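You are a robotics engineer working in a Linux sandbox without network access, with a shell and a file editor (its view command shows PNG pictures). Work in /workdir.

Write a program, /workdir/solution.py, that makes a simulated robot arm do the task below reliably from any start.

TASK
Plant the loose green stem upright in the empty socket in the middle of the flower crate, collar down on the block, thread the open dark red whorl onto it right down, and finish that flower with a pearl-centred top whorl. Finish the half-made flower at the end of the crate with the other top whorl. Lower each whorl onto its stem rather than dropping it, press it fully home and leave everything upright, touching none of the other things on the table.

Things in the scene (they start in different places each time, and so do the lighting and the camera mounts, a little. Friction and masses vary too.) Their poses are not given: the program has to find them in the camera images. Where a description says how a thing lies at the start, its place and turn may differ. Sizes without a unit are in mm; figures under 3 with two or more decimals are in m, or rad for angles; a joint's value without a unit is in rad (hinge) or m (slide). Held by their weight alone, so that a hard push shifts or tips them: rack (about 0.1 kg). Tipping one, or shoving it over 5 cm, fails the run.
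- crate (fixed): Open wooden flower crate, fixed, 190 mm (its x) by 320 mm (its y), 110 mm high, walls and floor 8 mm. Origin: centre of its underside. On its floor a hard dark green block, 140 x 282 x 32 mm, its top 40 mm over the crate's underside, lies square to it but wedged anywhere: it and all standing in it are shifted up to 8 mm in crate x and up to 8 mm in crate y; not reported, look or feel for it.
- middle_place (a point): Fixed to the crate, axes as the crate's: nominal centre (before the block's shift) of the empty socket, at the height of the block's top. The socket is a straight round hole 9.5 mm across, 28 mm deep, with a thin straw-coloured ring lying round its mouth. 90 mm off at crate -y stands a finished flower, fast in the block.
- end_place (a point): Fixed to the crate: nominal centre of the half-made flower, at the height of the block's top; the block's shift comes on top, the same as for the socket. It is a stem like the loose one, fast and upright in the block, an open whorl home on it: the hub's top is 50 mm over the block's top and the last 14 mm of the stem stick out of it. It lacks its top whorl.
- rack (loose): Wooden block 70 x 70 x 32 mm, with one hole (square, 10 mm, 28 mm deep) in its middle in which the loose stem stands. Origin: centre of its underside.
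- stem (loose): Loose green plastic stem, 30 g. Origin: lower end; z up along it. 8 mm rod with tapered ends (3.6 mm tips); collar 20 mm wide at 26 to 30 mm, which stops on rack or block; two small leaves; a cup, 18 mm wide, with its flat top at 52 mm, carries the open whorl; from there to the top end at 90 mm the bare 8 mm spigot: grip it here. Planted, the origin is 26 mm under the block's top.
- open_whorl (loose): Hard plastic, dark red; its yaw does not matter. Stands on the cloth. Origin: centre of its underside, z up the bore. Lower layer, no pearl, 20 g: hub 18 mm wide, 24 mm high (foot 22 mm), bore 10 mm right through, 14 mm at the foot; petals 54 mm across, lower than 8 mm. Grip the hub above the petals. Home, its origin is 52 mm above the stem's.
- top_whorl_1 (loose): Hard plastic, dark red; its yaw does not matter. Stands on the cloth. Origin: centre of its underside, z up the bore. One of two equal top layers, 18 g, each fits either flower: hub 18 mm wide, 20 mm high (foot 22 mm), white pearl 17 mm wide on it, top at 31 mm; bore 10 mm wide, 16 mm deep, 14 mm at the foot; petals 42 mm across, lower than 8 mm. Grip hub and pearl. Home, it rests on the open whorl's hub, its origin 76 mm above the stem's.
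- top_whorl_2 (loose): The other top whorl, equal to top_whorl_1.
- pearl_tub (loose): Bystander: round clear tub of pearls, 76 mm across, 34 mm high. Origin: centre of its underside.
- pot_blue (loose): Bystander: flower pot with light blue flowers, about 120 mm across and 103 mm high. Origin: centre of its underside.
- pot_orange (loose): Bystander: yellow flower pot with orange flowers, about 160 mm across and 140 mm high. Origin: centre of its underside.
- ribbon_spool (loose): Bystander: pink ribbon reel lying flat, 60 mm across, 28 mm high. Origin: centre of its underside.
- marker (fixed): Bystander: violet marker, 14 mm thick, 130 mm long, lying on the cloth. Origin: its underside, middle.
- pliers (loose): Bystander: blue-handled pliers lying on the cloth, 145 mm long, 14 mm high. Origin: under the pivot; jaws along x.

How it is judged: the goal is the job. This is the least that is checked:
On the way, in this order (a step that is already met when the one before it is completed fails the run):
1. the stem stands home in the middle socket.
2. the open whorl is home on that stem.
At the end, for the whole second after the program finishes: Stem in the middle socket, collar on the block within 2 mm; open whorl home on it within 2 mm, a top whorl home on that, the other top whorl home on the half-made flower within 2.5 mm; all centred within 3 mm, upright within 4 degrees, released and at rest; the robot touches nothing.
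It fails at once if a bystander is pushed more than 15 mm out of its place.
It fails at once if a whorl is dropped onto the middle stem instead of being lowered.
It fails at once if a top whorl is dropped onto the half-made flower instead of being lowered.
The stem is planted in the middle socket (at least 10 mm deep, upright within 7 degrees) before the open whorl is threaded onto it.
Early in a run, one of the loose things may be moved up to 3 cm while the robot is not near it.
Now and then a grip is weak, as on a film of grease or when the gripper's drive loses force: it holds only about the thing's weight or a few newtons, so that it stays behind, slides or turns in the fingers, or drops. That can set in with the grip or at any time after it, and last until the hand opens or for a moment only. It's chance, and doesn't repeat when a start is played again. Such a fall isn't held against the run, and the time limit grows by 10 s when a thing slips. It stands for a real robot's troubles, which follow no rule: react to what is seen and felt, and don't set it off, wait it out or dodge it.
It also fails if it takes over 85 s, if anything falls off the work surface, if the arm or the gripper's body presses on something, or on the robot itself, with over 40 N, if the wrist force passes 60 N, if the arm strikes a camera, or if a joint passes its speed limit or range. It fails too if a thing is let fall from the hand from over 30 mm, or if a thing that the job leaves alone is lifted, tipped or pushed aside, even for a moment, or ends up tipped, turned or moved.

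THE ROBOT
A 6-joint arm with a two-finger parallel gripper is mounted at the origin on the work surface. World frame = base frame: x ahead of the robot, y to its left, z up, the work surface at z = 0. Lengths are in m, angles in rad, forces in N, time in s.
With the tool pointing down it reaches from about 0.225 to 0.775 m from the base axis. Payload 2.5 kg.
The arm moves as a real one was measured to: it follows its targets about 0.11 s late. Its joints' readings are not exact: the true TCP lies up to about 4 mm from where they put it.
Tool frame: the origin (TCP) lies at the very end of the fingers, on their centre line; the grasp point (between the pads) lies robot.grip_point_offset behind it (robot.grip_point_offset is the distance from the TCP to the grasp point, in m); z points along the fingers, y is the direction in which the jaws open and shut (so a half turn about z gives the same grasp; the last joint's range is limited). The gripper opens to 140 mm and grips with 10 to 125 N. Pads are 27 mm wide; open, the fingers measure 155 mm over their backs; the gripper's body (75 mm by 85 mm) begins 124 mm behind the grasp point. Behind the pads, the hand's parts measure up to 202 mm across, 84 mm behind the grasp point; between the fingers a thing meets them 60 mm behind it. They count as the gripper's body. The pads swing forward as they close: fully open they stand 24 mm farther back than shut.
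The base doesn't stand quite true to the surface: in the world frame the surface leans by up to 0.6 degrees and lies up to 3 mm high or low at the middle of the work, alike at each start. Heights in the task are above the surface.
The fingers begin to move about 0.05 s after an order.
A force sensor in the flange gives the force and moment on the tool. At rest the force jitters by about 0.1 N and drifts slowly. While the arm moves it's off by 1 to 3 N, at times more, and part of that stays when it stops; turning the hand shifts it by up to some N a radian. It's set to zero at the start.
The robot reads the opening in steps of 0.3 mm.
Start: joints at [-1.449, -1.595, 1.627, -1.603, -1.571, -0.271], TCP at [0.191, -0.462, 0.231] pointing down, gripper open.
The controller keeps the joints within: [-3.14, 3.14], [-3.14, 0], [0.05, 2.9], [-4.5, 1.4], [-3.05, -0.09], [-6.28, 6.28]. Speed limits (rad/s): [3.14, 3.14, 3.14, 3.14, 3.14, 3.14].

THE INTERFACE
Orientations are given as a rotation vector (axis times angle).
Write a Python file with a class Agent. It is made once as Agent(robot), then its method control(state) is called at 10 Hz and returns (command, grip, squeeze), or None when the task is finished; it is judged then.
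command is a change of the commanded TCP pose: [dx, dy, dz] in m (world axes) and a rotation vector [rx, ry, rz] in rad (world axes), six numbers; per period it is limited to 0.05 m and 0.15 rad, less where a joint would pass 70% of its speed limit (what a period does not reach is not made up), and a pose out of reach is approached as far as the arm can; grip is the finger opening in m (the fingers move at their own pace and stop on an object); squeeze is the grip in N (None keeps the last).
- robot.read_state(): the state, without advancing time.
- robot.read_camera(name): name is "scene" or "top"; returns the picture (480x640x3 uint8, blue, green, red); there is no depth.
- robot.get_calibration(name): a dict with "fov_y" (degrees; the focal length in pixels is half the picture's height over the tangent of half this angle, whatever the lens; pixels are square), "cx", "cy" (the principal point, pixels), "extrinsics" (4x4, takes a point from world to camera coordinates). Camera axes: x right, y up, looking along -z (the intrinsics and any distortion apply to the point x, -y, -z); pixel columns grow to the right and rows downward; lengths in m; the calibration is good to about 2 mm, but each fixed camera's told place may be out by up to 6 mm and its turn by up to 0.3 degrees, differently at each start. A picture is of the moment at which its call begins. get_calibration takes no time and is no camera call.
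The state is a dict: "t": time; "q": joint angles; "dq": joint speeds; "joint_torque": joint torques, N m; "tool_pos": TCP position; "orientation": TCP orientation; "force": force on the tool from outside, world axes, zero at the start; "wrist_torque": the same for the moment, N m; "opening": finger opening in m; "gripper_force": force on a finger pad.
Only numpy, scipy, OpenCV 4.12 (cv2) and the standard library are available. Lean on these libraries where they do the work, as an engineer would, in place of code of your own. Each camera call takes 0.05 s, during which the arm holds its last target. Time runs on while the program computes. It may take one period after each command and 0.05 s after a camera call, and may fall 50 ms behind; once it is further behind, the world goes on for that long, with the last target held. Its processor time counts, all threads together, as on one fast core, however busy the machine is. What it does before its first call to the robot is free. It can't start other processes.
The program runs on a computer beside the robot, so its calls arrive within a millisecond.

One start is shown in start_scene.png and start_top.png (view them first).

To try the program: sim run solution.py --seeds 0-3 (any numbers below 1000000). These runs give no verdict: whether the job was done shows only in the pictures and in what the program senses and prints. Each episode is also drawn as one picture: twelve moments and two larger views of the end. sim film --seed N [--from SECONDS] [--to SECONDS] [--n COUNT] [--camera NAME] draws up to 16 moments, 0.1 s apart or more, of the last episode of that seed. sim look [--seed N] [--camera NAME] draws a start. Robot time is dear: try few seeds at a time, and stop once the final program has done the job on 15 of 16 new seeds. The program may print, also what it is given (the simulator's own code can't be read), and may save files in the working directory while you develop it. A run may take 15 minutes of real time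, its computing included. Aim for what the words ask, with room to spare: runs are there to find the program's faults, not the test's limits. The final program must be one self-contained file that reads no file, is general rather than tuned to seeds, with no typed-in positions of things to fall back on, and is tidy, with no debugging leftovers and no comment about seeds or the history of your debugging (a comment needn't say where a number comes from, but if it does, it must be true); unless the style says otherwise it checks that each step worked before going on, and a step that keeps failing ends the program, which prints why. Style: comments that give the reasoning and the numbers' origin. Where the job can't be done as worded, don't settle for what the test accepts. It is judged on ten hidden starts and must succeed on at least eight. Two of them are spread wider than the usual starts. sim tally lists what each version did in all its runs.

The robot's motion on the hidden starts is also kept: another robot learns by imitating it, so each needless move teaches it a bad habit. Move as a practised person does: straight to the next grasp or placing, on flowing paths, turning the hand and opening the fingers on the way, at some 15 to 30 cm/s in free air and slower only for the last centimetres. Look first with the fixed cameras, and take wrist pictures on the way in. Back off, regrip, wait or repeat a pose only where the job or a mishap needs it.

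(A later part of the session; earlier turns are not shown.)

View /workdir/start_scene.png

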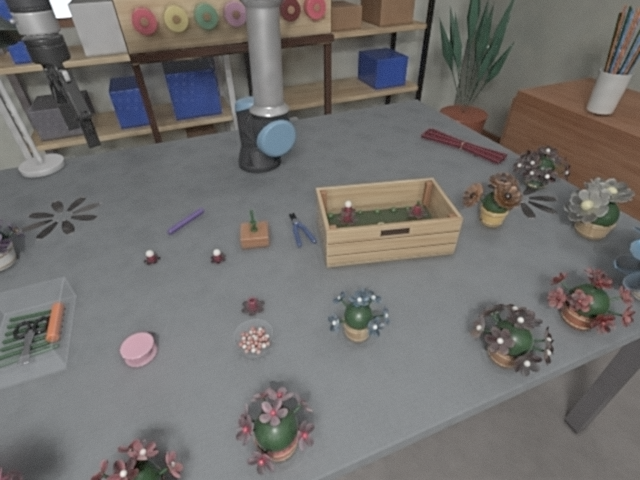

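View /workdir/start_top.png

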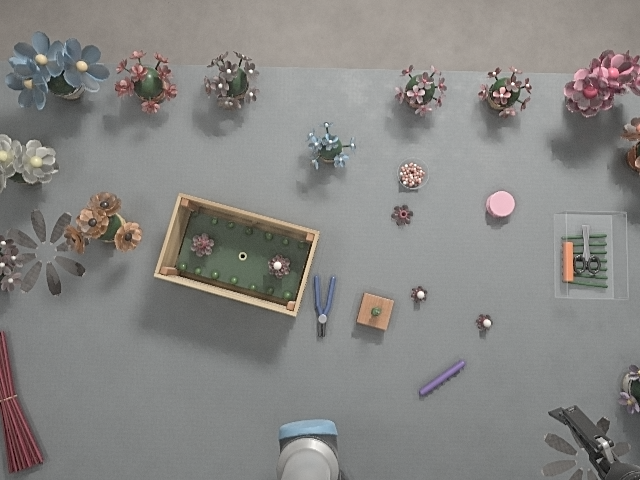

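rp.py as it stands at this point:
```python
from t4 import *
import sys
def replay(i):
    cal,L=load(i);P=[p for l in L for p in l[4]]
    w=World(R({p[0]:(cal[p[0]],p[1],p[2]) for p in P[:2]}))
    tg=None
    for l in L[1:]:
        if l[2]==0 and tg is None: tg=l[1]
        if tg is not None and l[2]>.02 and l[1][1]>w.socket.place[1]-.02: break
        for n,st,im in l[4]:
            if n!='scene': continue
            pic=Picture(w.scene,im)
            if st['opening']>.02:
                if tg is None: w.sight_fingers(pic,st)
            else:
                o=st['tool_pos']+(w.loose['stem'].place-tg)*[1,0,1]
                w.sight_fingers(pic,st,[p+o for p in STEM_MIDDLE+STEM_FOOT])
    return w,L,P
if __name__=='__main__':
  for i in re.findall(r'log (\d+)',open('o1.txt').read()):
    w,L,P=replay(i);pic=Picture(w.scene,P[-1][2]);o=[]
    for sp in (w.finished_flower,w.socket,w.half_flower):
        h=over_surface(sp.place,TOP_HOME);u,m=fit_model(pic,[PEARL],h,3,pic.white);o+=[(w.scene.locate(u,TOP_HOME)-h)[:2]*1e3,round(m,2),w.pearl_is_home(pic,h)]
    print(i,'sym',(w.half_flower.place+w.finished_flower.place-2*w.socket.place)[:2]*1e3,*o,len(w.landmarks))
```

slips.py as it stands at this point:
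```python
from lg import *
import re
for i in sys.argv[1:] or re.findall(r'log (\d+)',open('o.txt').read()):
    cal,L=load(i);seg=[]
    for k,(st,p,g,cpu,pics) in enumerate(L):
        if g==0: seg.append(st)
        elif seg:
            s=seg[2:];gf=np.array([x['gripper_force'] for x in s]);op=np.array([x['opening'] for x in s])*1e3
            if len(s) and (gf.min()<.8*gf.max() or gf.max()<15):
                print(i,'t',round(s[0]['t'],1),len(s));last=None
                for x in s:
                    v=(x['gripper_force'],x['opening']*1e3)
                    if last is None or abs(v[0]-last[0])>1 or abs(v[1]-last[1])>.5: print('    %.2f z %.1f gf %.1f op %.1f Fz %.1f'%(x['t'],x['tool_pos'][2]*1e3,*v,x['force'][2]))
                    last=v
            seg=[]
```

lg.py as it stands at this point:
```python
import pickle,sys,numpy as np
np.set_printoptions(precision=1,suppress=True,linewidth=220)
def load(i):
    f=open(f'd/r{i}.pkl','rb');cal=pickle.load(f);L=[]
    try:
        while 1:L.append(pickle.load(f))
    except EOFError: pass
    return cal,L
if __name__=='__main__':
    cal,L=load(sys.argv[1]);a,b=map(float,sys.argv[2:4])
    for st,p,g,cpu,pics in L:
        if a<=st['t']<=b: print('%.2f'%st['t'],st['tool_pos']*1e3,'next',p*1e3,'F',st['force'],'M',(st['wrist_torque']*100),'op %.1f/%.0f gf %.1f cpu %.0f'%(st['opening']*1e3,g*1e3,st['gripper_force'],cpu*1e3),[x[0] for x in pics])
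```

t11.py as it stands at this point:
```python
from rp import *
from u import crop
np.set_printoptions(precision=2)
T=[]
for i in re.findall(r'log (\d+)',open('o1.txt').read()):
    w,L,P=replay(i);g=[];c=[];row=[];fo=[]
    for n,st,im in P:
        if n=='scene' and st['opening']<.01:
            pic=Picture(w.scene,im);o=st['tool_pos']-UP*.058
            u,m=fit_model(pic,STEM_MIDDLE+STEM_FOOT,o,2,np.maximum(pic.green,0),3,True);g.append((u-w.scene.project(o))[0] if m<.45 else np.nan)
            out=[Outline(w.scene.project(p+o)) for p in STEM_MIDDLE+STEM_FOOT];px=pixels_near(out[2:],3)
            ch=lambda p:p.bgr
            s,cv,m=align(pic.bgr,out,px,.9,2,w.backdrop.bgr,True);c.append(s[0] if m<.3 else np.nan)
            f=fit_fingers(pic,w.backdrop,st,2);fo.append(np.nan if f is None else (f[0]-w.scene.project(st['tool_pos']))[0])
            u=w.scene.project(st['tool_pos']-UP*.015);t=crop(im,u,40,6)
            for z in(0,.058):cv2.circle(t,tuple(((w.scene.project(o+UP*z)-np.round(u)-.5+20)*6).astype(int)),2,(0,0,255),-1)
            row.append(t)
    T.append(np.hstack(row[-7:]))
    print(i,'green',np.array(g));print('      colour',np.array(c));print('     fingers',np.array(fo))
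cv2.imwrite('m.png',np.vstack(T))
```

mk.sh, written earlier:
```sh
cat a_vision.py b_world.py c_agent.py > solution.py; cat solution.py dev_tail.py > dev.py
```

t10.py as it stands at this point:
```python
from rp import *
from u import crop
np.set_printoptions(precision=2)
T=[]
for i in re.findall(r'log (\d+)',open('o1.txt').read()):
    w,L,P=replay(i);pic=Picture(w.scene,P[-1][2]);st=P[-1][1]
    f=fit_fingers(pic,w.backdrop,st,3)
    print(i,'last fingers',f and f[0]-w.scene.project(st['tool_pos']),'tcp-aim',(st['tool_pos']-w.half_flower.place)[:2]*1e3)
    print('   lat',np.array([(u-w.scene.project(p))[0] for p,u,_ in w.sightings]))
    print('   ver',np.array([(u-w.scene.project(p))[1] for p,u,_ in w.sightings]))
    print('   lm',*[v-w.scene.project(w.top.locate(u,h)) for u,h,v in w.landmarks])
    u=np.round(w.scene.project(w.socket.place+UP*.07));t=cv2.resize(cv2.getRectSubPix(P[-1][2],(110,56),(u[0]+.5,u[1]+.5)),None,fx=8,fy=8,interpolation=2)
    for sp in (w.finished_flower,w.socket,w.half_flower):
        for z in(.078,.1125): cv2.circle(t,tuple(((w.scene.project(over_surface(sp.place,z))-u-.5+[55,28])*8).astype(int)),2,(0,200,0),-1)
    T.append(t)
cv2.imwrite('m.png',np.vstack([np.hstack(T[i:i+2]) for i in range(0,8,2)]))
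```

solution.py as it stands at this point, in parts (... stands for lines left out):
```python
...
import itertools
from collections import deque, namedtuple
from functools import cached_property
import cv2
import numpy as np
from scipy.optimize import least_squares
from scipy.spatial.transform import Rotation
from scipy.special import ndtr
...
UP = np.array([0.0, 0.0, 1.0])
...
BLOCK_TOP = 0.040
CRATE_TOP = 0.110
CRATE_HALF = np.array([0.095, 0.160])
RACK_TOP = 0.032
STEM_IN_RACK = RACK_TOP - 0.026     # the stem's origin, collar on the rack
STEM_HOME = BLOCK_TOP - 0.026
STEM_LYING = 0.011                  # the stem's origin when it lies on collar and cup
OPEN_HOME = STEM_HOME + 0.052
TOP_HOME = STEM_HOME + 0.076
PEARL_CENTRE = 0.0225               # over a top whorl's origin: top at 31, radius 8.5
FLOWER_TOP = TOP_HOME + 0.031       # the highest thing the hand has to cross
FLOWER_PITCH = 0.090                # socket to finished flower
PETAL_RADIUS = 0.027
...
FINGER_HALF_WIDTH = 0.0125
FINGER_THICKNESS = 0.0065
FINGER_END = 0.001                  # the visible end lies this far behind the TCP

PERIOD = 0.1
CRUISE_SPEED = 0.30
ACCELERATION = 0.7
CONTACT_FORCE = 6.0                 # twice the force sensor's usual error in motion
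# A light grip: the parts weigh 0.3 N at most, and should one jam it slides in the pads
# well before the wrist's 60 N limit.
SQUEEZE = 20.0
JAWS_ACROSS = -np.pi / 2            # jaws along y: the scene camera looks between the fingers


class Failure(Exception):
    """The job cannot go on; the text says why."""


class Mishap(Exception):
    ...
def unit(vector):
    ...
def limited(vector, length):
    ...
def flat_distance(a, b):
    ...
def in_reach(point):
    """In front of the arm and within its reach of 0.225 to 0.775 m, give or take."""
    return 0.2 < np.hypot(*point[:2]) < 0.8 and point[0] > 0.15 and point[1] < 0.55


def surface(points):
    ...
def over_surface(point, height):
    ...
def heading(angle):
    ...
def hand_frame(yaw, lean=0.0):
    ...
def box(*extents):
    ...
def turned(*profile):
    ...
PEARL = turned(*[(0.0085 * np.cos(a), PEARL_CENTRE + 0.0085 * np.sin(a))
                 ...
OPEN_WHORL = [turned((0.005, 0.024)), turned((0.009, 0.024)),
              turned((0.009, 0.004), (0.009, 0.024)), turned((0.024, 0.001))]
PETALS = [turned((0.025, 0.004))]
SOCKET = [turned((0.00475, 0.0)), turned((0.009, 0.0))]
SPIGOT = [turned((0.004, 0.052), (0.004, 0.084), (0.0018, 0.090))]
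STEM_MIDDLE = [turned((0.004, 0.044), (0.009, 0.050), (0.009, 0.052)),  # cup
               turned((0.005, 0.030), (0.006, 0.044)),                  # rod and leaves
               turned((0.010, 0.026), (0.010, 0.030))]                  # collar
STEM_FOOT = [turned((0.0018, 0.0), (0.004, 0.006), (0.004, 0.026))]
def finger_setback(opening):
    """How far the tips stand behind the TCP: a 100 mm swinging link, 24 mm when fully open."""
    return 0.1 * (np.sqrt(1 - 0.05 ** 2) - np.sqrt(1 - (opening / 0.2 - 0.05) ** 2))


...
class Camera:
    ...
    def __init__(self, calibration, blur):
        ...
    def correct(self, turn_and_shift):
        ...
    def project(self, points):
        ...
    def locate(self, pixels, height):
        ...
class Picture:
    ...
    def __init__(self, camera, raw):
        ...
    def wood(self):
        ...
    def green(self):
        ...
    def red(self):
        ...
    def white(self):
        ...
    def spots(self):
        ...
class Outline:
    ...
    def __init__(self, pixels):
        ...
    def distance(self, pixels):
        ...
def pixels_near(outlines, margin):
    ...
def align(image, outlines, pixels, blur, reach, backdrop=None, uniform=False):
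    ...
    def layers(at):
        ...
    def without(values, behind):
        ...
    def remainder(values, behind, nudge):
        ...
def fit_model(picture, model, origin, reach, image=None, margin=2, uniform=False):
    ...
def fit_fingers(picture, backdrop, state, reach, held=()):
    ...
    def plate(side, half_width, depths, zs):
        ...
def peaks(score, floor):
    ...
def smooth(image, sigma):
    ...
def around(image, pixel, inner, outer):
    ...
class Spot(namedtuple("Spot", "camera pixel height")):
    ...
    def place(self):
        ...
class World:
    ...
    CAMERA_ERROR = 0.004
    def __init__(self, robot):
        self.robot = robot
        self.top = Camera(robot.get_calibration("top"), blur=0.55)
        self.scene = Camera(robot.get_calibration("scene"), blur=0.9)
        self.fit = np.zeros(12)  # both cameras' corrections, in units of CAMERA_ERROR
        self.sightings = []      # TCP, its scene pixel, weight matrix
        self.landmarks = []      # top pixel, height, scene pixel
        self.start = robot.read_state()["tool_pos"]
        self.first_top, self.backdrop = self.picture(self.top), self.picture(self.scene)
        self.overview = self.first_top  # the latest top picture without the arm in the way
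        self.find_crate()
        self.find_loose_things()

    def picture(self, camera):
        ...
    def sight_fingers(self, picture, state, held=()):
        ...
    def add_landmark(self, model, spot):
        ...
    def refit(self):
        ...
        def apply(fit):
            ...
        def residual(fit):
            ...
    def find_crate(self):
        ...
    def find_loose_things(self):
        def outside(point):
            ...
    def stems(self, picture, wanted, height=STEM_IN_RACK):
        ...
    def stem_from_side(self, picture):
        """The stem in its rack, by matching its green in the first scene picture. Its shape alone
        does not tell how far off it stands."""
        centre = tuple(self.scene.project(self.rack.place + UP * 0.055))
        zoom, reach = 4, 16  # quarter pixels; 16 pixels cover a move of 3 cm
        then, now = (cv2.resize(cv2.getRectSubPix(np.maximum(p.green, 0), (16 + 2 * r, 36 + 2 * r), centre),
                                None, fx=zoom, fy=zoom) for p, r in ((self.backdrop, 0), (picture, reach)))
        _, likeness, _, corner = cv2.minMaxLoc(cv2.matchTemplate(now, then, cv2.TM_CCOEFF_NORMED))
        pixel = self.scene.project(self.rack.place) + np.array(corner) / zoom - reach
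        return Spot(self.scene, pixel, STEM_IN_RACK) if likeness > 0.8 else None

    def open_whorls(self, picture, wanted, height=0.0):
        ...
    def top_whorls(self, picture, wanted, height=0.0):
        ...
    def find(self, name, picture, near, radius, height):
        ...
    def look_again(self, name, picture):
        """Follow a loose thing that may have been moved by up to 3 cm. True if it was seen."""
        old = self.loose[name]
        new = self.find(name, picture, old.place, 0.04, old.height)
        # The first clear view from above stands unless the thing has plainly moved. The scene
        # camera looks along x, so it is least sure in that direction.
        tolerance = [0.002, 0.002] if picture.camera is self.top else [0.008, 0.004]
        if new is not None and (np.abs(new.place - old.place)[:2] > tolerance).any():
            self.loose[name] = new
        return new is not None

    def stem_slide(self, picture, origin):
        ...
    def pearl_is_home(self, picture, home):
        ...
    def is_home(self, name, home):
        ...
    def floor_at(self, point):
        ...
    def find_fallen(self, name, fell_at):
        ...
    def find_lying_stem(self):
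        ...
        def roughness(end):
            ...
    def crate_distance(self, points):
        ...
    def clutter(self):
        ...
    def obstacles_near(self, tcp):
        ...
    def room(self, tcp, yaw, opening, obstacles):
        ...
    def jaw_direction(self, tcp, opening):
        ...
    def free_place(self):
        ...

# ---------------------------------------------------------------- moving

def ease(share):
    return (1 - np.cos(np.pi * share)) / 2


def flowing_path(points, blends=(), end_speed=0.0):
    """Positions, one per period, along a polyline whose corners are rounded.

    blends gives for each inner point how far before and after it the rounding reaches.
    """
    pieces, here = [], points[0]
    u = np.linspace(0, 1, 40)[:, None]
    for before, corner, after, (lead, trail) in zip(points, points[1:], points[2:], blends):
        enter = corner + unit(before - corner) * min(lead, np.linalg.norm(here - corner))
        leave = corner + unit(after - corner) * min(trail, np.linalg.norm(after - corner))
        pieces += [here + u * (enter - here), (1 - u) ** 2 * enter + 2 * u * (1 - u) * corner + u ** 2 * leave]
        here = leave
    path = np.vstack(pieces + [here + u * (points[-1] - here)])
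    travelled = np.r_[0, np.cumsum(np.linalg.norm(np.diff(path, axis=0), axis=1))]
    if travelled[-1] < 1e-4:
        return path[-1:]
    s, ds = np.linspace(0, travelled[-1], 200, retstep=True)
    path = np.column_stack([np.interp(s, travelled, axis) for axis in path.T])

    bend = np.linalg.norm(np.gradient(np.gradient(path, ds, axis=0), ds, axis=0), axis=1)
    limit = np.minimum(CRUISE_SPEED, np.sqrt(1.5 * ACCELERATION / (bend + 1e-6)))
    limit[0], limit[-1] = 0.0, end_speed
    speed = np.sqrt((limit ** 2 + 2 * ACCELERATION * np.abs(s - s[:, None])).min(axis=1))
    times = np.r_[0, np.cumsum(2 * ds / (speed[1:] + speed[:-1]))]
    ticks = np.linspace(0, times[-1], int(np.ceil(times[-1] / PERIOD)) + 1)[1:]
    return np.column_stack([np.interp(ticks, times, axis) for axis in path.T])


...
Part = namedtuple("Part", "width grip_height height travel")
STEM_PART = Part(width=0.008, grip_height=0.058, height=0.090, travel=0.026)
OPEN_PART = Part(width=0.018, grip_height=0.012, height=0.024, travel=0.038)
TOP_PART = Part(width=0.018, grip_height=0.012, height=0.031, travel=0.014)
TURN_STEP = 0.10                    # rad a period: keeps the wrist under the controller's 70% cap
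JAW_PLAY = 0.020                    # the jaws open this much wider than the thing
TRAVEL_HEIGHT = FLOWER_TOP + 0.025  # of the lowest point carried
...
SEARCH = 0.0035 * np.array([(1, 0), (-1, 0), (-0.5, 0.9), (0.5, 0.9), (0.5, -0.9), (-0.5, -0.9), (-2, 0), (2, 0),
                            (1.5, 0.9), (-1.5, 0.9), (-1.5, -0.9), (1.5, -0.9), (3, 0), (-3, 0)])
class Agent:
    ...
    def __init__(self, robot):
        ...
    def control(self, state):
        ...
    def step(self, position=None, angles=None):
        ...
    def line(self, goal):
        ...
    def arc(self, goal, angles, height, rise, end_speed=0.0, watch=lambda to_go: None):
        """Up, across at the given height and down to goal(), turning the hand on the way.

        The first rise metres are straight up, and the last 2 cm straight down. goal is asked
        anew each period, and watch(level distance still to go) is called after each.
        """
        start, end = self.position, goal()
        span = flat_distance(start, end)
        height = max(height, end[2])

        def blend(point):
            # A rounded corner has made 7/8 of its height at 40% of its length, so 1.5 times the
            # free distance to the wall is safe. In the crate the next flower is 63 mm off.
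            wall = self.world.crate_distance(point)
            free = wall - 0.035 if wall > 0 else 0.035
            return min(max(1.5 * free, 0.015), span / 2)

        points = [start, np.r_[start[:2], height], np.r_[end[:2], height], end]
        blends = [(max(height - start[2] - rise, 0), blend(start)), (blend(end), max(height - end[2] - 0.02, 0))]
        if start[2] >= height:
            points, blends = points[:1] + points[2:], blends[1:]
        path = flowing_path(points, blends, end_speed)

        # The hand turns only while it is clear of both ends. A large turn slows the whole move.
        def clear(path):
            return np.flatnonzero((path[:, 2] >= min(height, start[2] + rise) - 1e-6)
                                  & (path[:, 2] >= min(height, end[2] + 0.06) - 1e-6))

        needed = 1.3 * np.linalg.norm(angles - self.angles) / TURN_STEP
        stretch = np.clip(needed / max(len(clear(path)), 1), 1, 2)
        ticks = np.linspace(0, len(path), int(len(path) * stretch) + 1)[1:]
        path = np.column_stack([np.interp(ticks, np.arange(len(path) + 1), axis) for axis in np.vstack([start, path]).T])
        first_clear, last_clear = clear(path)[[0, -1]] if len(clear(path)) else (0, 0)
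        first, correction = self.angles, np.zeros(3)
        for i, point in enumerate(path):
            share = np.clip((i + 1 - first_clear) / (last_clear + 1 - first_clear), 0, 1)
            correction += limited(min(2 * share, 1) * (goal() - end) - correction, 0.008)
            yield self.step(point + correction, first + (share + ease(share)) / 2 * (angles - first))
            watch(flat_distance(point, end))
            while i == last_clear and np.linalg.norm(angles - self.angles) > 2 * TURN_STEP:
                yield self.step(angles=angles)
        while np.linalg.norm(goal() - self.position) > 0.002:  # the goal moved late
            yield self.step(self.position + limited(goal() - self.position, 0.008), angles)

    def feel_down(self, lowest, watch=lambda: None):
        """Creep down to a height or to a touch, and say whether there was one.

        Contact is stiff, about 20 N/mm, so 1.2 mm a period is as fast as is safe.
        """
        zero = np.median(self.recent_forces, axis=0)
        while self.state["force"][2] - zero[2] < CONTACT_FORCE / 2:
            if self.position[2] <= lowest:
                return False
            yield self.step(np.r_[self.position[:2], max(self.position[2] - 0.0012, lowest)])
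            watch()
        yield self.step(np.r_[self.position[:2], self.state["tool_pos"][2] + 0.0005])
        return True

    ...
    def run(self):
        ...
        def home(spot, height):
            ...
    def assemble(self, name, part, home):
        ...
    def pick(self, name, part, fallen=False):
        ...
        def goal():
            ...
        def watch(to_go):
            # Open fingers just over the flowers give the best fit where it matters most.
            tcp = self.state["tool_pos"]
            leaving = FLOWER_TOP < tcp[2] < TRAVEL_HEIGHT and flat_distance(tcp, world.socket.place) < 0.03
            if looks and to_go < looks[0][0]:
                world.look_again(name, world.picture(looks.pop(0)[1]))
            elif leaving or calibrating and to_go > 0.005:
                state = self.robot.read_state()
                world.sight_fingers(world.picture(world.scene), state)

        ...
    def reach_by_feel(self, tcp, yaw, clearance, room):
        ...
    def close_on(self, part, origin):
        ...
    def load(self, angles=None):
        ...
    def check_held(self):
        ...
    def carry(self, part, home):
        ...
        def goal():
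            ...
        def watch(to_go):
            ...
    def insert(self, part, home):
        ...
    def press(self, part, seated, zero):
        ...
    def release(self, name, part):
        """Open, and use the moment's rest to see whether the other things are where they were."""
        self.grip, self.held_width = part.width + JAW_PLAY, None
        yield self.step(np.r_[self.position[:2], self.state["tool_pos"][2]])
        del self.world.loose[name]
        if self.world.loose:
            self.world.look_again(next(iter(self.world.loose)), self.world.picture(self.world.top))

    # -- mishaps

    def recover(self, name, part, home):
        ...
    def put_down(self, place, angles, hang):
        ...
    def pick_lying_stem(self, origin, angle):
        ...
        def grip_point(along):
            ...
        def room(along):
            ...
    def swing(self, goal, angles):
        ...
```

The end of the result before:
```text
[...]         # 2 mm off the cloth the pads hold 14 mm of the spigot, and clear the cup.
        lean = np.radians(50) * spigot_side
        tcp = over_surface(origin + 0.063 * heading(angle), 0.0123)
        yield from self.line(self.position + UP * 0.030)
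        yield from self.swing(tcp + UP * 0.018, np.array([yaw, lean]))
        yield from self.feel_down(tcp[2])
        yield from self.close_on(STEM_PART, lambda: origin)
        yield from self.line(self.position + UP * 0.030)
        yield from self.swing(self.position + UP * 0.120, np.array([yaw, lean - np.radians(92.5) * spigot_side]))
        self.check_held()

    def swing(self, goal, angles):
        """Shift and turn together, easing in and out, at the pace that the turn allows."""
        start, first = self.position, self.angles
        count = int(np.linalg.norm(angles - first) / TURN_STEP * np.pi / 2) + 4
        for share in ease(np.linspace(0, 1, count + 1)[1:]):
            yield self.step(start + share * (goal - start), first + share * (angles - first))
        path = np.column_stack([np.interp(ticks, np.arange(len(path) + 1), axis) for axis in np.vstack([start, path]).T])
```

```bash
cd /workdir; python3 - <<'E'
s=open('b_world.py').read()
s=s.replace("_, likeness, _, corner = cv2.minMaxLoc(cv2.matchTemplate(now, then, cv2.TM_CCOEFF_NORMED))","mismatch, _, corner, _ = cv2.minMaxLoc(cv2.matchTemplate(now, then, cv2.TM_SQDIFF))")
s=s.replace("if likeness > 0.8 else None","if mismatch < 0.3 * np.sum(then ** 2) else None")
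s=s.replace("""            self.loose[name] = new
        return new is not None""","""            self.loose[name] = new
        if new is not None:
            self.seen_again.add(name)
        return new is not None""")
s=s.replace("        self.find_crate()\n","        self.seen_again = set()         # loose things found again since the first look\n        self.find_crate()\n")
open('b_world.py','w').write(s)
s=open('c_agent.py').read()
s=s.replace("""        if self.world.loose:
            self.world.look_again(next(iter(self.world.loose)), self.world.picture(self.world.top))
""","""        if self.world.loose:
            picture = self.world.picture(self.world.top)
            for other in list(self.world.loose):
                self.world.look_again(other, picture)
""")
s=s.replace("""                world.look_again(name, world.picture(looks.pop(0)[1]))
""","""                world.look_again(name, world.picture(looks.pop(0)[1]))
                if not looks and name not in world.seen_again:
                    raise Mishap("it is hidden, and may have been moved")
""")
s=s.replace("def feel_down(self, lowest, watch=lambda: None):","def feel_down(self, lowest):").replace("""lowest)])
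            watch()
""","""lowest)])
""").replace("Creep down to a height or to a touch, and say whether there was one.","Creep down to a height or to a touch.").replace("                return False\n","                return\n").replace("+ 0.0005])\n        return True\n","+ 0.0005])\n").replace("so 1.2 mm a period is as fast as is safe.","so the steps are kept to 1.2 mm a period.")
s=s.replace("""        path = np.column_stack([np.interp(ticks, np.arange(len(path) + 1), axis) for axis in np.vstack([start, path]).T])
""","""        path = resample(np.vstack([start, path]), np.arange(len(path) + 1), ticks)
""").replace("np.column_stack([np.interp(s, travelled, axis) for axis in path.T])","resample(path, travelled, s)").replace("np.column_stack([np.interp(ticks, times, axis) for axis in path.T])","resample(path, times, ticks)")
s=s.replace("def flowing_path(","""def resample(path, known_at, wanted_at):
    return np.column_stack([np.interp(wanted_at, known_at, axis) for axis in path.T])


def flowing_path(""")
s=s.replace("    bend = np.linalg","    # Slow down in the bends, and keep every change of speed within the acceleration.\n    bend = np.linalg")
open('c_agent.py','w').write(s)
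s=open('a_vision.py').read()
s=s.replace("""# A light grip: the parts weigh 0.3 N at most, and should one jam it slides in the pads
# well before the wrist's 60 N limit.
SQUEEZE = 20.0
""","""SQUEEZE = 20.0                      # a light grip will do: the parts weigh 0.3 N at most
""").replace("# twice the force sensor's usual error in motion","# twice the 3 N by which the force sensor is off in motion")
s=s.replace("a 100 mm swinging link, 24 mm when fully open.","modelled as a 100 mm link that gives 24 mm fully open.")
s=s.replace('''"""In front of the arm and within its reach of 0.225 to 0.775 m, give or take."""''','''"""Within the arm's reach of 0.225 to 0.775 m, give or take, and short of the table's back and
    left edges, where other red and green things stand."""''')
open('a_vision.py','w').write(s)
E
sh mk.sh; python3 - <<'E'
from rp import *
for i in ['2223245']+re.findall(r'log (\d+)',open('o1.txt').read()):
    cal,L=load(i);P=[p for l in L for p in l[4]]
    w=World(R({p[0]:(cal[p[0]],p[1],p[2]) for p in P[:2]}));s=w.rack.place
    print(i,*[(lambda f:'-' if f is None else ((f.place-s)[:2]*1e3).round().astype(int))(w.stem_from_side(Picture(w.scene,im))) for n,st,im in P if n=='scene' and 1.3<st['t']<6.5])
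E
awk 'length>120' solution.py; sim run dev.py --seeds 100-107 | tee o.txt | grep -v drawn
```

```text
2223245 [0 0] [-1  0] [-1  0] [-1  0] [-1  0] [-1  0] [-1  0] [-1  0] [-1  0] [-1  0] [-1  0] - - - - -
2211788 [0 0] [0 0] [0 0] [0 0] [0 0] [0 0] [0 0] [0 0] - - - - - - - - - - - - -
2211776 [0 0] [0 0] [0 0] [0 0] [0 0] [0 0] [0 0] [0 0] [0 0] - - - - - - - - - - - - - - -
2211756 [0 0] [0 0] [0 0] [0 0] [0 0] [0 0] [0 0] [0 0] [0 0] [0 0] [0 0] [0 0] - - - - - - - - - - - - - -
2211764 [0 0] [0 0] [0 0] [0 0] [0 0] [0 0] [0 0] [0 0] [0 0] [0 0] - - - - - - - - - - - - - -
2213259 [0 0] [0 0] [0 0] [0 0] [0 0] [0 0] [0 0] [0 0] [0 0] [0 0] - - - - - - - - - - - - - - -
2213367 [0 0] [0 0] [0 0] [0 0] [0 0] [0 0] [0 0] [0 0] [0 0] [0 0] - - - - - - - - - - - - - - -
2213396 [0 0] [0 0] [0 0] [0 0] [0 0] [0 0] [0 0] [0 0] [0 0] - - - - - - - - - - - - - - -
2213638 [0 0] [0 0] [0 0] [0 0] [0 0] [0 0] [0 0] [0 0] [0 0] [0 0] [0 0] [0 0] [-1  2] - - - -
seed 100: ran (38.14 s, 0.24 s of it while the program computed)
  peaks (forces smoothed over 0.04 s; joint_speed as a share of its limit): {'wrist_N': 21.58, 'joint_speed': 0.23}
  printed:
    log 2229116021
      press 7.2 [-0.   0.3 24.7] [ 0.2  0.6 10.1] slide 0.0 yaw -90
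      press 8.3 [-0.2 -0.  24.9] [-0.5  0.1 11.3] slide 0.0 yaw -90
      press 9.4 [-0.1  0.2 24.7] [-0.2  1.  10.1] slide 0.0 yaw -90
      press 10.5 [-0.3  0.  24.8] [-0.9  0.1 11.6] slide 0.0 yaw -90
      press 11.6 [-0.3  0.3 24.8] [-0.1  0.6 11.2] slide 0.0 yaw -90
      press 13.5 [-2.5 -0.5 -0.6] [-4.8 -1.2 15.8] slide 0.0 yaw -90
    13.5 s, stem: pressed home, -0.6 mm from the expected height
      moved top whorl 2 top [-19.2   7.7   0.1]
      press 21.2 [-0.1 -0.3 -0.2] [-0.6 -4.  12.3] slide 0.0 yaw -90
    21.2 s, open whorl: pressed home, -0.2 mm from the expected height
      press 28.1 [-0.1 -0.1  0.2] [-0.3 -1.5  6. ] slide 0.0 yaw -90
    28.1 s, top whorl 1: pressed home, +0.2 mm from the expected height
      press 36.0 [ 0.2 -0.9  7.8] [-0.6 -1.   8.6] slide 0.0 yaw -90
    36.0 s, top whorl 2: pressed home, +7.8 mm from the expected height
    n 28 3 end 36.8
seed 101: ran (30.2 s, 0.15 s of it while the program computed)
  peaks (forces smoothed over 0.04 s; joint_speed as a share of its limit): {'wrist_N': 13.57, 'joint_speed': 0.22}
  printed:
    log 2229113860
      press 7.8 [-0.5  0.1  0.2] [-1.7  1.   7.2] slide 0.0 yaw -90
    7.8 s, stem: pressed home, +0.2 mm from the expected height
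      moved open whorl top [-23.6 -16.4   0.2]
      press 15.2 [ 0.  -0.1 -0.1] [-1.8 -0.2 13.1] slide 0.0 yaw -90
    15.2 s, open whorl: pressed home, -0.1 mm from the expected height
      press 21.2 [-0.1  0.1 -0.3] [-1.6  0.8  8.9] slide 0.0 yaw -90
    21.2 s, top whorl 1: pressed home, -0.3 mm from the expected height
      press 28.1 [-0.1 -0.  -0.1] [-3.3 -0.6 12.8] slide 0.0 yaw -90
    28.1 s, top whorl 2: pressed home, -0.1 mm from the expected height
    n 25 4 end 28.9
seed 102: ran (31.04 s, 0.19 s of it while the program computed)
  peaks (forces smoothed over 0.04 s; joint_speed as a share of its limit): {'wrist_N': 16.22, 'joint_speed': 0.29}
  printed:
    log 2229127521
      press 7.7 [-0.  -0.1 -0.3] [-3.4 -1.2 14.1] slide 0.0 yaw -90
    7.7 s, stem: pressed home, -0.3 mm from the expected height
      moved open whorl top [-21.1  -4.4   0.1]
      press 15.4 [-0.1  0.  -0.2] [-2.7 -0.2 13.4] slide 0.0 yaw -60
    15.4 s, open whorl: pressed home, -0.2 mm from the expected height
      press 21.4 [-0.1 -0.1 -0.4] [-2.   0.1 10.5] slide 0.0 yaw -90
    21.4 s, top whorl 1: pressed home, -0.4 mm from the expected height
      press 28.9 [-0.3 -0.  -0.2] [-3.6 -1.1 13.3] slide 0.0 yaw -90
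    28.9 s, top whorl 2: pressed home, -0.2 mm from the expected height
    n 27 3 end 29.7
seed 103: ran (29.44 s, 0.19 s of it while the program computed)
  peaks (forces smoothed over 0.04 s; joint_speed as a share of its limit): {'wrist_N': 17.07, 'joint_speed': 0.23}
  printed:
    log 2229112995
      press 7.5 [0.  0.  0.2] [-1.4  1.1  8.1] slide 0.0 yaw -90
    7.5 s, stem: pressed home, +0.2 mm from the expected height
      moved top whorl 1 top [16.2 21.2 -0.1]
      press 15.1 [0.  0.  0.3] [-0.1 -0.4  6.6] slide 0.0 yaw -90
    15.1 s, open whorl: pressed home, +0.3 mm from the expected height
      press 21.1 [-0.  -0.  -0.3] [-0.4  0.  10.3] slide 0.0 yaw -90
    21.1 s, top whorl 1: pressed home, -0.3 mm from the expected height
      press 27.3 [ 1.1  0.1 -0.2] [-4.2 -0.3 14.6] slide 0.0 yaw -90
    27.3 s, top whorl 2: pressed home, -0.2 mm from the expected height
    n 21 4 end 28.1
seed 104: ran (32.65 s, 0.05 s of it while the program computed)
  peaks (forces smoothed over 0.04 s; joint_speed as a share of its limit): {'wrist_N': 15.37, 'joint_speed': 0.21}
  printed:
    log 2230636940
    3.4 s, stem: the grip went weak
      press 9.2 [-0.1  0.4  0. ] [-1.3 -0.7  7.3] slide 0.0 yaw -90
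    9.2 s, stem: pressed home, +0.0 mm from the expected height
      moved top whorl 1 top [ -7.4 -20.8   0.1]
      press 16.7 [-0.  -0.1 -0.2] [-2.5 -0.4 13.2] slide 0.0 yaw -90
    16.7 s, open whorl: pressed home, -0.2 mm from the expected height
      press 24.1 [ 0.3 -0.3  0.2] [-0.4 -0.9  6.4] slide 0.0 yaw -90
    24.1 s, top whorl 1: pressed home, +0.2 mm from the expected height
      press 30.5 [ 0.4  0.2 -0.3] [-2.2 -0.1 12.7] slide 0.0 yaw -90
    30.5 s, top whorl 2: pressed home, -0.3 mm from the expected height
    n 25 3 end 31.3
seed 105: ran (32.63 s, 0.18 s of it while the program computed)
  peaks (forces smoothed over 0.04 s; joint_speed as a share of its limit): {'wrist_N': 14.1, 'joint_speed': 0.4}
  printed:
    log 2230749246
      press 7.9 [-0.6 -0.3  0.1] [-2.5 -0.8  7.4] slide 0.0 yaw -90
    7.9 s, stem: pressed home, +0.1 mm from the expected height
      moved top whorl 1 top [ -3.6 -16.3   0.1]
      press 15.8 [-0.3  0.1 -0.1] [-3.5  0.8 13.1] slide 0.0 yaw -30
    15.8 s, open whorl: pressed home, -0.1 mm from the expected height
      press 22.6 [-0.1 -0.1  4.6] [-0.8 -0.2  9.6] slide 0.0 yaw -90
    22.6 s, top whorl 1: pressed home, +4.6 mm from the expected height
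      press 30.5 [0.9 0.3 0.3] [-1.  -1.1  6.9] slide 0.0 yaw -90
    30.5 s, top whorl 2: pressed home, +0.3 mm from the expected height
    n 26 4 end 31.3
seed 106: ran (31.77 s, 0.23 s of it while the program computed)
  peaks (forces smoothed over 0.04 s; joint_speed as a share of its limit): {'wrist_N': 18.05, 'joint_speed': 0.21}
  printed:
    log 2230806505
      press 7.7 [-0.   0.3 -0.2] [-4.2  1.3 16.4] slide 0.0 yaw -90
    7.7 s, stem: pressed home, -0.2 mm from the expected height
      moved top whorl 2 top [  5.9 -23.6   0. ]
      press 14.7 [-0.1 -0.  -0.3] [-2.   0.  13.3] slide 0.0 yaw -90
    14.7 s, open whorl: pressed home, -0.3 mm from the expected height
      press 21.7 [-0.1  0.1 -0.2] [-1.9  0.4 12.1] slide 0.0 yaw -90
    21.7 s, top whorl 1: pressed home, -0.2 mm from the expected height
      press 29.6 [0.2 0.1 0.3] [-1.7  0.1  7.8] slide 0.0 yaw -90
    29.6 s, top whorl 2: pressed home, +0.3 mm from the expected height
    n 26 3 end 30.4
seed 107: ran (31.11 s, 0.16 s of it while the program computed)
  peaks (forces smoothed over 0.04 s; joint_speed as a share of its limit): {'wrist_N': 17.29, 'joint_speed': 0.21}
  printed:
    log 2231310629
      press 7.6 [-0.5  0.7 -0.2] [-5.2 -0.1 14.8] slide 0.0 yaw -90
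    7.6 s, stem: pressed home, -0.2 mm from the expected height
      moved open whorl top [  1.8 -21.    0. ]
      press 15.6 [0.  0.1 0.3] [-1.5 -0.   6.3] slide 0.0 yaw -90
    15.6 s, open whorl: pressed home, +0.3 mm from the expected height
      press 22.4 [0.  0.  0.2] [-0.2  0.7  6.6] slide 0.0 yaw -90
    22.4 s, top whorl 1: pressed home, +0.2 mm from the expected height
      press 29.0 [-0.1  0.   0.2] [-1.1  0.8  6.2] slide 0.0 yaw -90
    29.0 s, top whorl 2: pressed home, +0.2 mm from the expected height
    n 23 4 end 29.8
8 run
```

```bash
cd /workdir; python3 slips.py 2229116021 2230749246; python3 lg.py 2229116021 34.9 36.3 | cut -c1-150;  python3 lg.py 2230749246 21.5 22.8 | cut -c1-150; printf 'log 2229116021\nlog 2230749246\n' > o1.txt; sed -i 's/for i in range(0,8,2)/for i in range(0,len(T),2)/' t10.py; python3 t10.py; cp m.png m2.png; python3 t11.py
```

View /workdir/m2.png

View /workdir/m.png

```text
2230749246 t 18.9 37
    18.93 z 13.4 gf 20.0 op 15.6 Fz 2.0
    21.03 z 154.5 gf 1.6 op 17.6 Fz 1.1
    21.13 z 148.0 gf 22.0 op 14.9 Fz 0.4
34.99 [523.4 291.8 117.7] next [523.4 291.8 113.6] F [1.7 1.9 0. ] M [-0.8 -1.   0.7] op 15.9/0 gf 19.8 cpu 0 []
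35.09 [523.4 291.8 115.6] next [523.4 291.8 111.6] F [1.8 1.9 0.7] M [ 1.7 -0.3 -0.3] op 15.9/0 gf 19.8 cpu 0 []
35.19 [523.5 291.7 113.7] next [523.5 291.7 109.6] F [2.3 1.1 1.3] M [-33.4 -17.7  -0.3] op 15.9/0 gf 19.9 cpu 0 []
35.29 [523.7 291.4 111.9] next [523.6 291.2 108.6] F [ 2.6 -1.4  3.6] M [-126.4  -31.8   -0.8] op 15.9/0 gf 20.0 cpu 1 []
35.39 [523.7 291.2 109.9] next [523.7 291.  107.6] F [2.5 0.2 5. ] M [-92.2 -19.   -0.9] op 15.9/0 gf 20.2 cpu 0 []
35.49 [524.1 291.1 109.3] next [523.7 291.  109.8] F [ 0.2  0.7 11.9] M [-65.2  53.1  -2.5] op 15.9/0 gf 20.7 cpu 0 []
35.59 [524.1 291.  109.2] next [523.7 291.  109.8] F [0.7 1.5 8. ] M [-36.1  28.4  -0.5] op 15.9/0 gf 20.4 cpu 0 []
35.69 [523.9 290.9 109.8] next [523.7 291.  109.8] F [2.3 2.3 1.8] M [-31.5 -19.2  -0.6] op 15.9/0 gf 20.0 cpu 0 []
35.79 [523.9 290.9 110. ] next [523.7 291.  108.8] F [2.2 2.1 1.5] M [-28.2 -25.2   0.3] op 15.9/0 gf 20.0 cpu 0 []
35.89 [523.9 290.9 109.9] next [523.7 291.  107.8] F [2.  1.8 3.6] M [-33.4 -12.6  -0.5] op 15.9/0 gf 20.1 cpu 0 []
35.99 [524.1 290.9 109.4] next [523.7 291.  109.4] F [1.1 1.2 9.1] M [-48.1  24.   -1.3] op 15.9/38 gf 20.5 cpu 0 []
36.09 [523.8 290.9 108.8] next [523.7 291.  112. ] F [1.1 2.3 0.2] M [-0.1  3.1  0.5] op 25.8/38 gf 0.0 cpu 0 []
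36.19 [523.6 290.9 109.6] next [523.7 291.  119.8] F [1.6 1.3 0.3] M [ 0.3 -0.2  0.2] op 38.0/38 gf 0.0 cpu 0 []
36.29 [523.5 290.9 112.9] next [523.7 291.  132.7] F [ 1.3  1.5 -0.4] M [-0.1 -0.2  0.4] op 38.0/38 gf 0.0 cpu 1 []
21.53 [658.   66.2 117.5] next [658.   66.1 113.5] F [-3.5 -1.7  1.2] M [  1.3 -10.7 -12.2] op 14.9/0 gf 21.7 cpu 0 []
21.63 [658.   66.1 115.5] next [658.   66.1 111.5] F [-2.7 -1.2  0.6] M [  2.1  -7.7 -11.4] op 14.9/0 gf 21.7 cpu 0 []
21.73 [658.   66.1 113.5] next [658.   66.1 109.5] F [-2.5 -1.1 -0. ] M [ 0.7 -7.2 -8.1] op 14.9/0 gf 21.7 cpu 1 []
21.83 [658.   66.1 111.5] next [658.   66.1 107.5] F [-2.8 -1.4  0.4] M [  1.4  -6.5 -10.5] op 14.9/0 gf 21.7 cpu 0 []
21.93 [658.   66.1 109.5] next [658.   66.1 105.5] F [-2.6 -1.5 -0.1] M [  0.4  -6.3 -10.4] op 14.9/0 gf 21.7 cpu 0 []
22.03 [658.   66.1 107.5] next [658.   66.  103.5] F [-2.4 -1.7  0.3] M [  2.2  -6.1 -10.3] op 14.9/0 gf 21.7 cpu 0 []
22.13 [658.3  66.  105.9] next [658.   66.  106.4] F [-3.5 -1.5 11.1] M [  6.5  22.3 -10.6] op 14.9/0 gf 22.6 cpu 0 []
22.23 [658.6  66.  105.7] next [658.   66.  106.4] F [-3.  -0.7 10.7] M [ 3.9 26.4 -8.7] op 14.9/0 gf 22.7 cpu 0 []
22.33 [658.2  66.  106.4] next [658.   66.  106.4] F [-2.3 -1.3  2.5] M [ 2.3  3.2 -9.7] op 14.9/0 gf 21.9 cpu 1 []
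22.43 [658.1  66.  106.6] next [658.   66.  105.4] F [-2.4 -1.1  2. ] M [ 2.6 -1.  -9. ] op 14.9/0 gf 21.9 cpu 0 []
22.53 [658.1  66.  106.4] next [658.   66.  104.4] F [-2.7 -0.9  3.5] M [ 3.7  3.6 -7.8] op 14.9/0 gf 22.0 cpu 0 []
22.63 [658.3  66.  106. ] next [658.  66. 106.] F [-3.4 -0.6  9. ] M [ 3.9 19.7 -6.7] op 14.9/38 gf 22.4 cpu 0 []
22.73 [658.2  66.  105.5] next [658.   66.  109.5] F [-2.7 -1.1 -0.4] M [ 1.3 -3.2 -9.8] op 25.1/38 gf 0.0 cpu 114 ['top']
2229116021 last fingers [1.4  0.08] tcp-aim [-3.22 -2.23]
   lat [ 0.08 -0.03 -0.02 -0.05 -0.14 -0.05  0.38  0.22 -0.07 -0.07  0.14 -0.09 -0.28 -0.38 -0.29 -0.16 -0.24 -0.41 -0.26 -0.21 -0.06  0.09  0.41  0.57  0.84]
   ver [-0.07 -0.1  -0.03  0.08  0.05 -0.05  0.13  0.06 -0.11 -0.37  0.5   0.72  0.95  0.73  0.77  0.44  0.52  0.28  0.15  0.14 -0.05 -0.23 -0.36 -0.55 -1.11]
   lm [ 0.05 -0.12] [-0.06  0.05] [0.05 0.05]
2230749246 last fingers [0.94 0.15] tcp-aim [-0.35 -0.63]
   lat [ 0.17  0.1   0.04  0.01 -0.19 -0.26 -0.29 -0.19  0.06  0.35  0.2  -0.77 -0.23 -0.22 -0.15 -0.03 -0.09 -0.05  0.05  0.25  0.37  0.6 ]
   ver [-0.01  0.07 -0.02  0.    0.05  0.03  0.07 -0.01 -0.17 -0.07 -0.14  0.33  0.12  0.58  0.23  0.11 -0.14 -0.01 -0.07  0.06 -0.11 -0.23]
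   lm [-0.17 -0.16] [0.05 0.15] [ 0.22 -0.26] [-0.12  0.23]
2229116021 green [ 0.73  0.46  0.2   0.04  0.05  0.06 -0.02 -0.32 -0.13  0.13  0.05  0.21  0.57   nan   nan]
      colour [  nan  0.09 -0.1  -0.41 -0.37 -0.4  -0.65 -0.87 -0.65 -0.48 -0.39 -0.15  0.08  0.29  0.52]
     fingers [ 0.06  0.03 -0.19   nan   nan  0.41  0.46  0.51  0.61  0.93  0.55  0.61  0.84  0.94  1.19]
2230749246 green [0.12 0.1  0.07 0.03 0.02 0.07 0.25 0.14 0.01 0.18 0.3   nan  nan  nan  nan  nan]
      colour [  nan -0.13 -0.11 -0.18 -0.13 -0.16 -0.14 -0.27 -0.17 -0.14 -0.17 -0.13 -0.07  0.15  0.25  0.45]
     fingers [  nan   nan   nan   nan   nan   nan   nan -0.02   nan  0.52   nan   nan  0.68   nan   nan  0.9 ]
```

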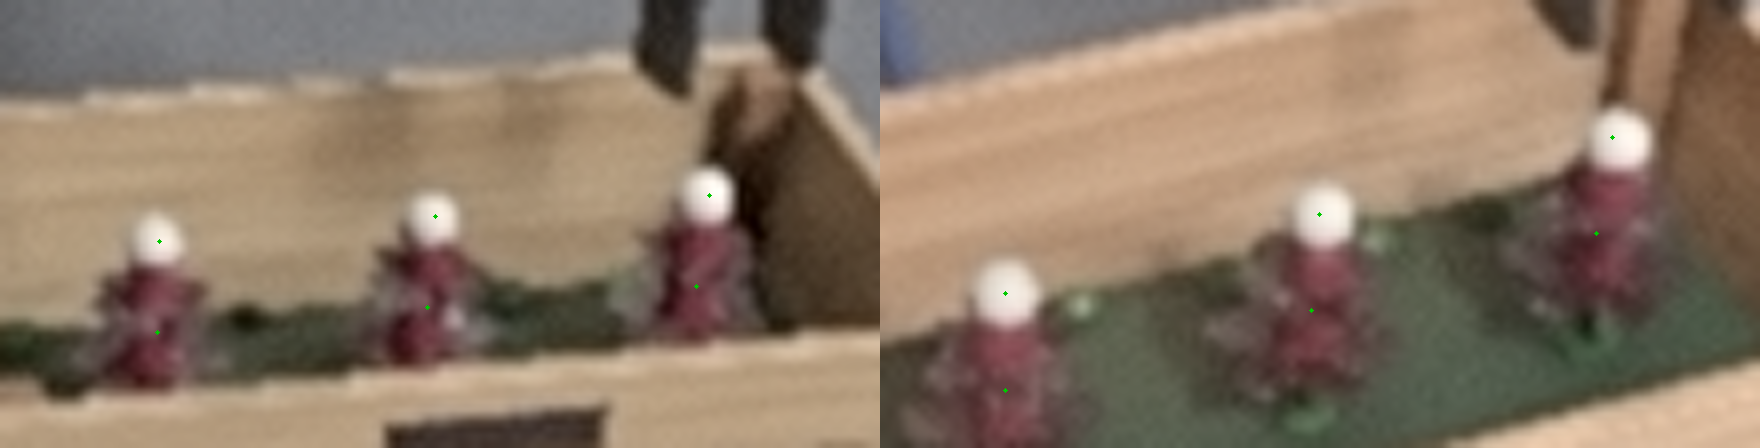

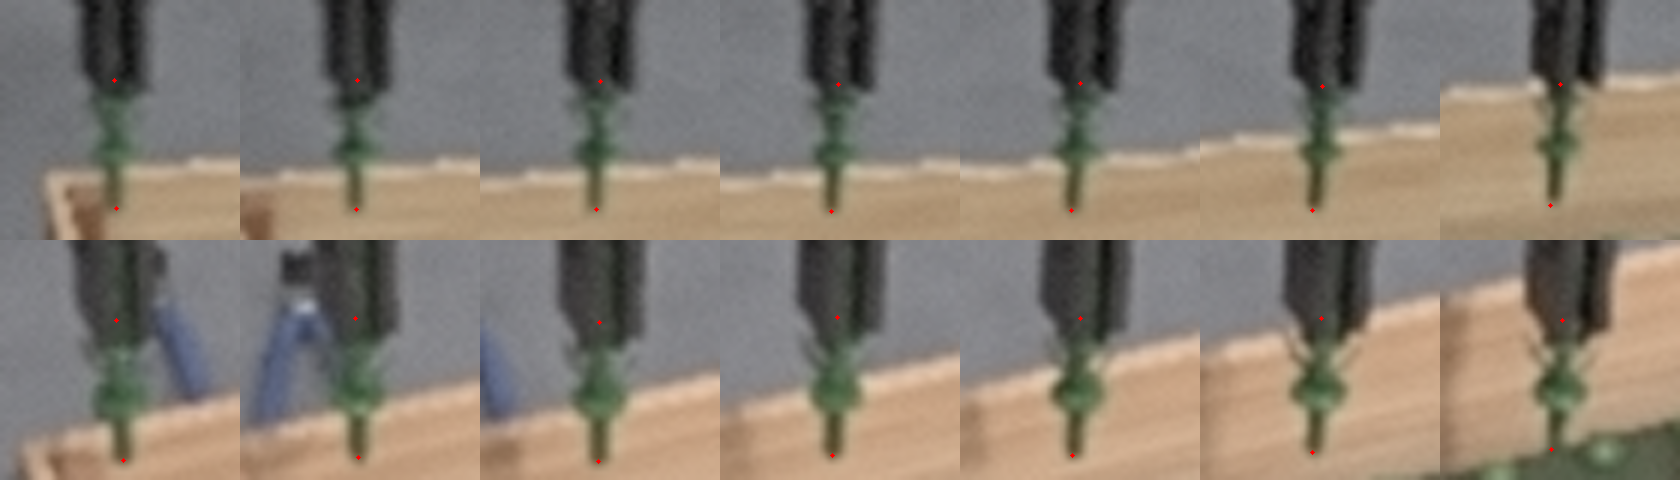

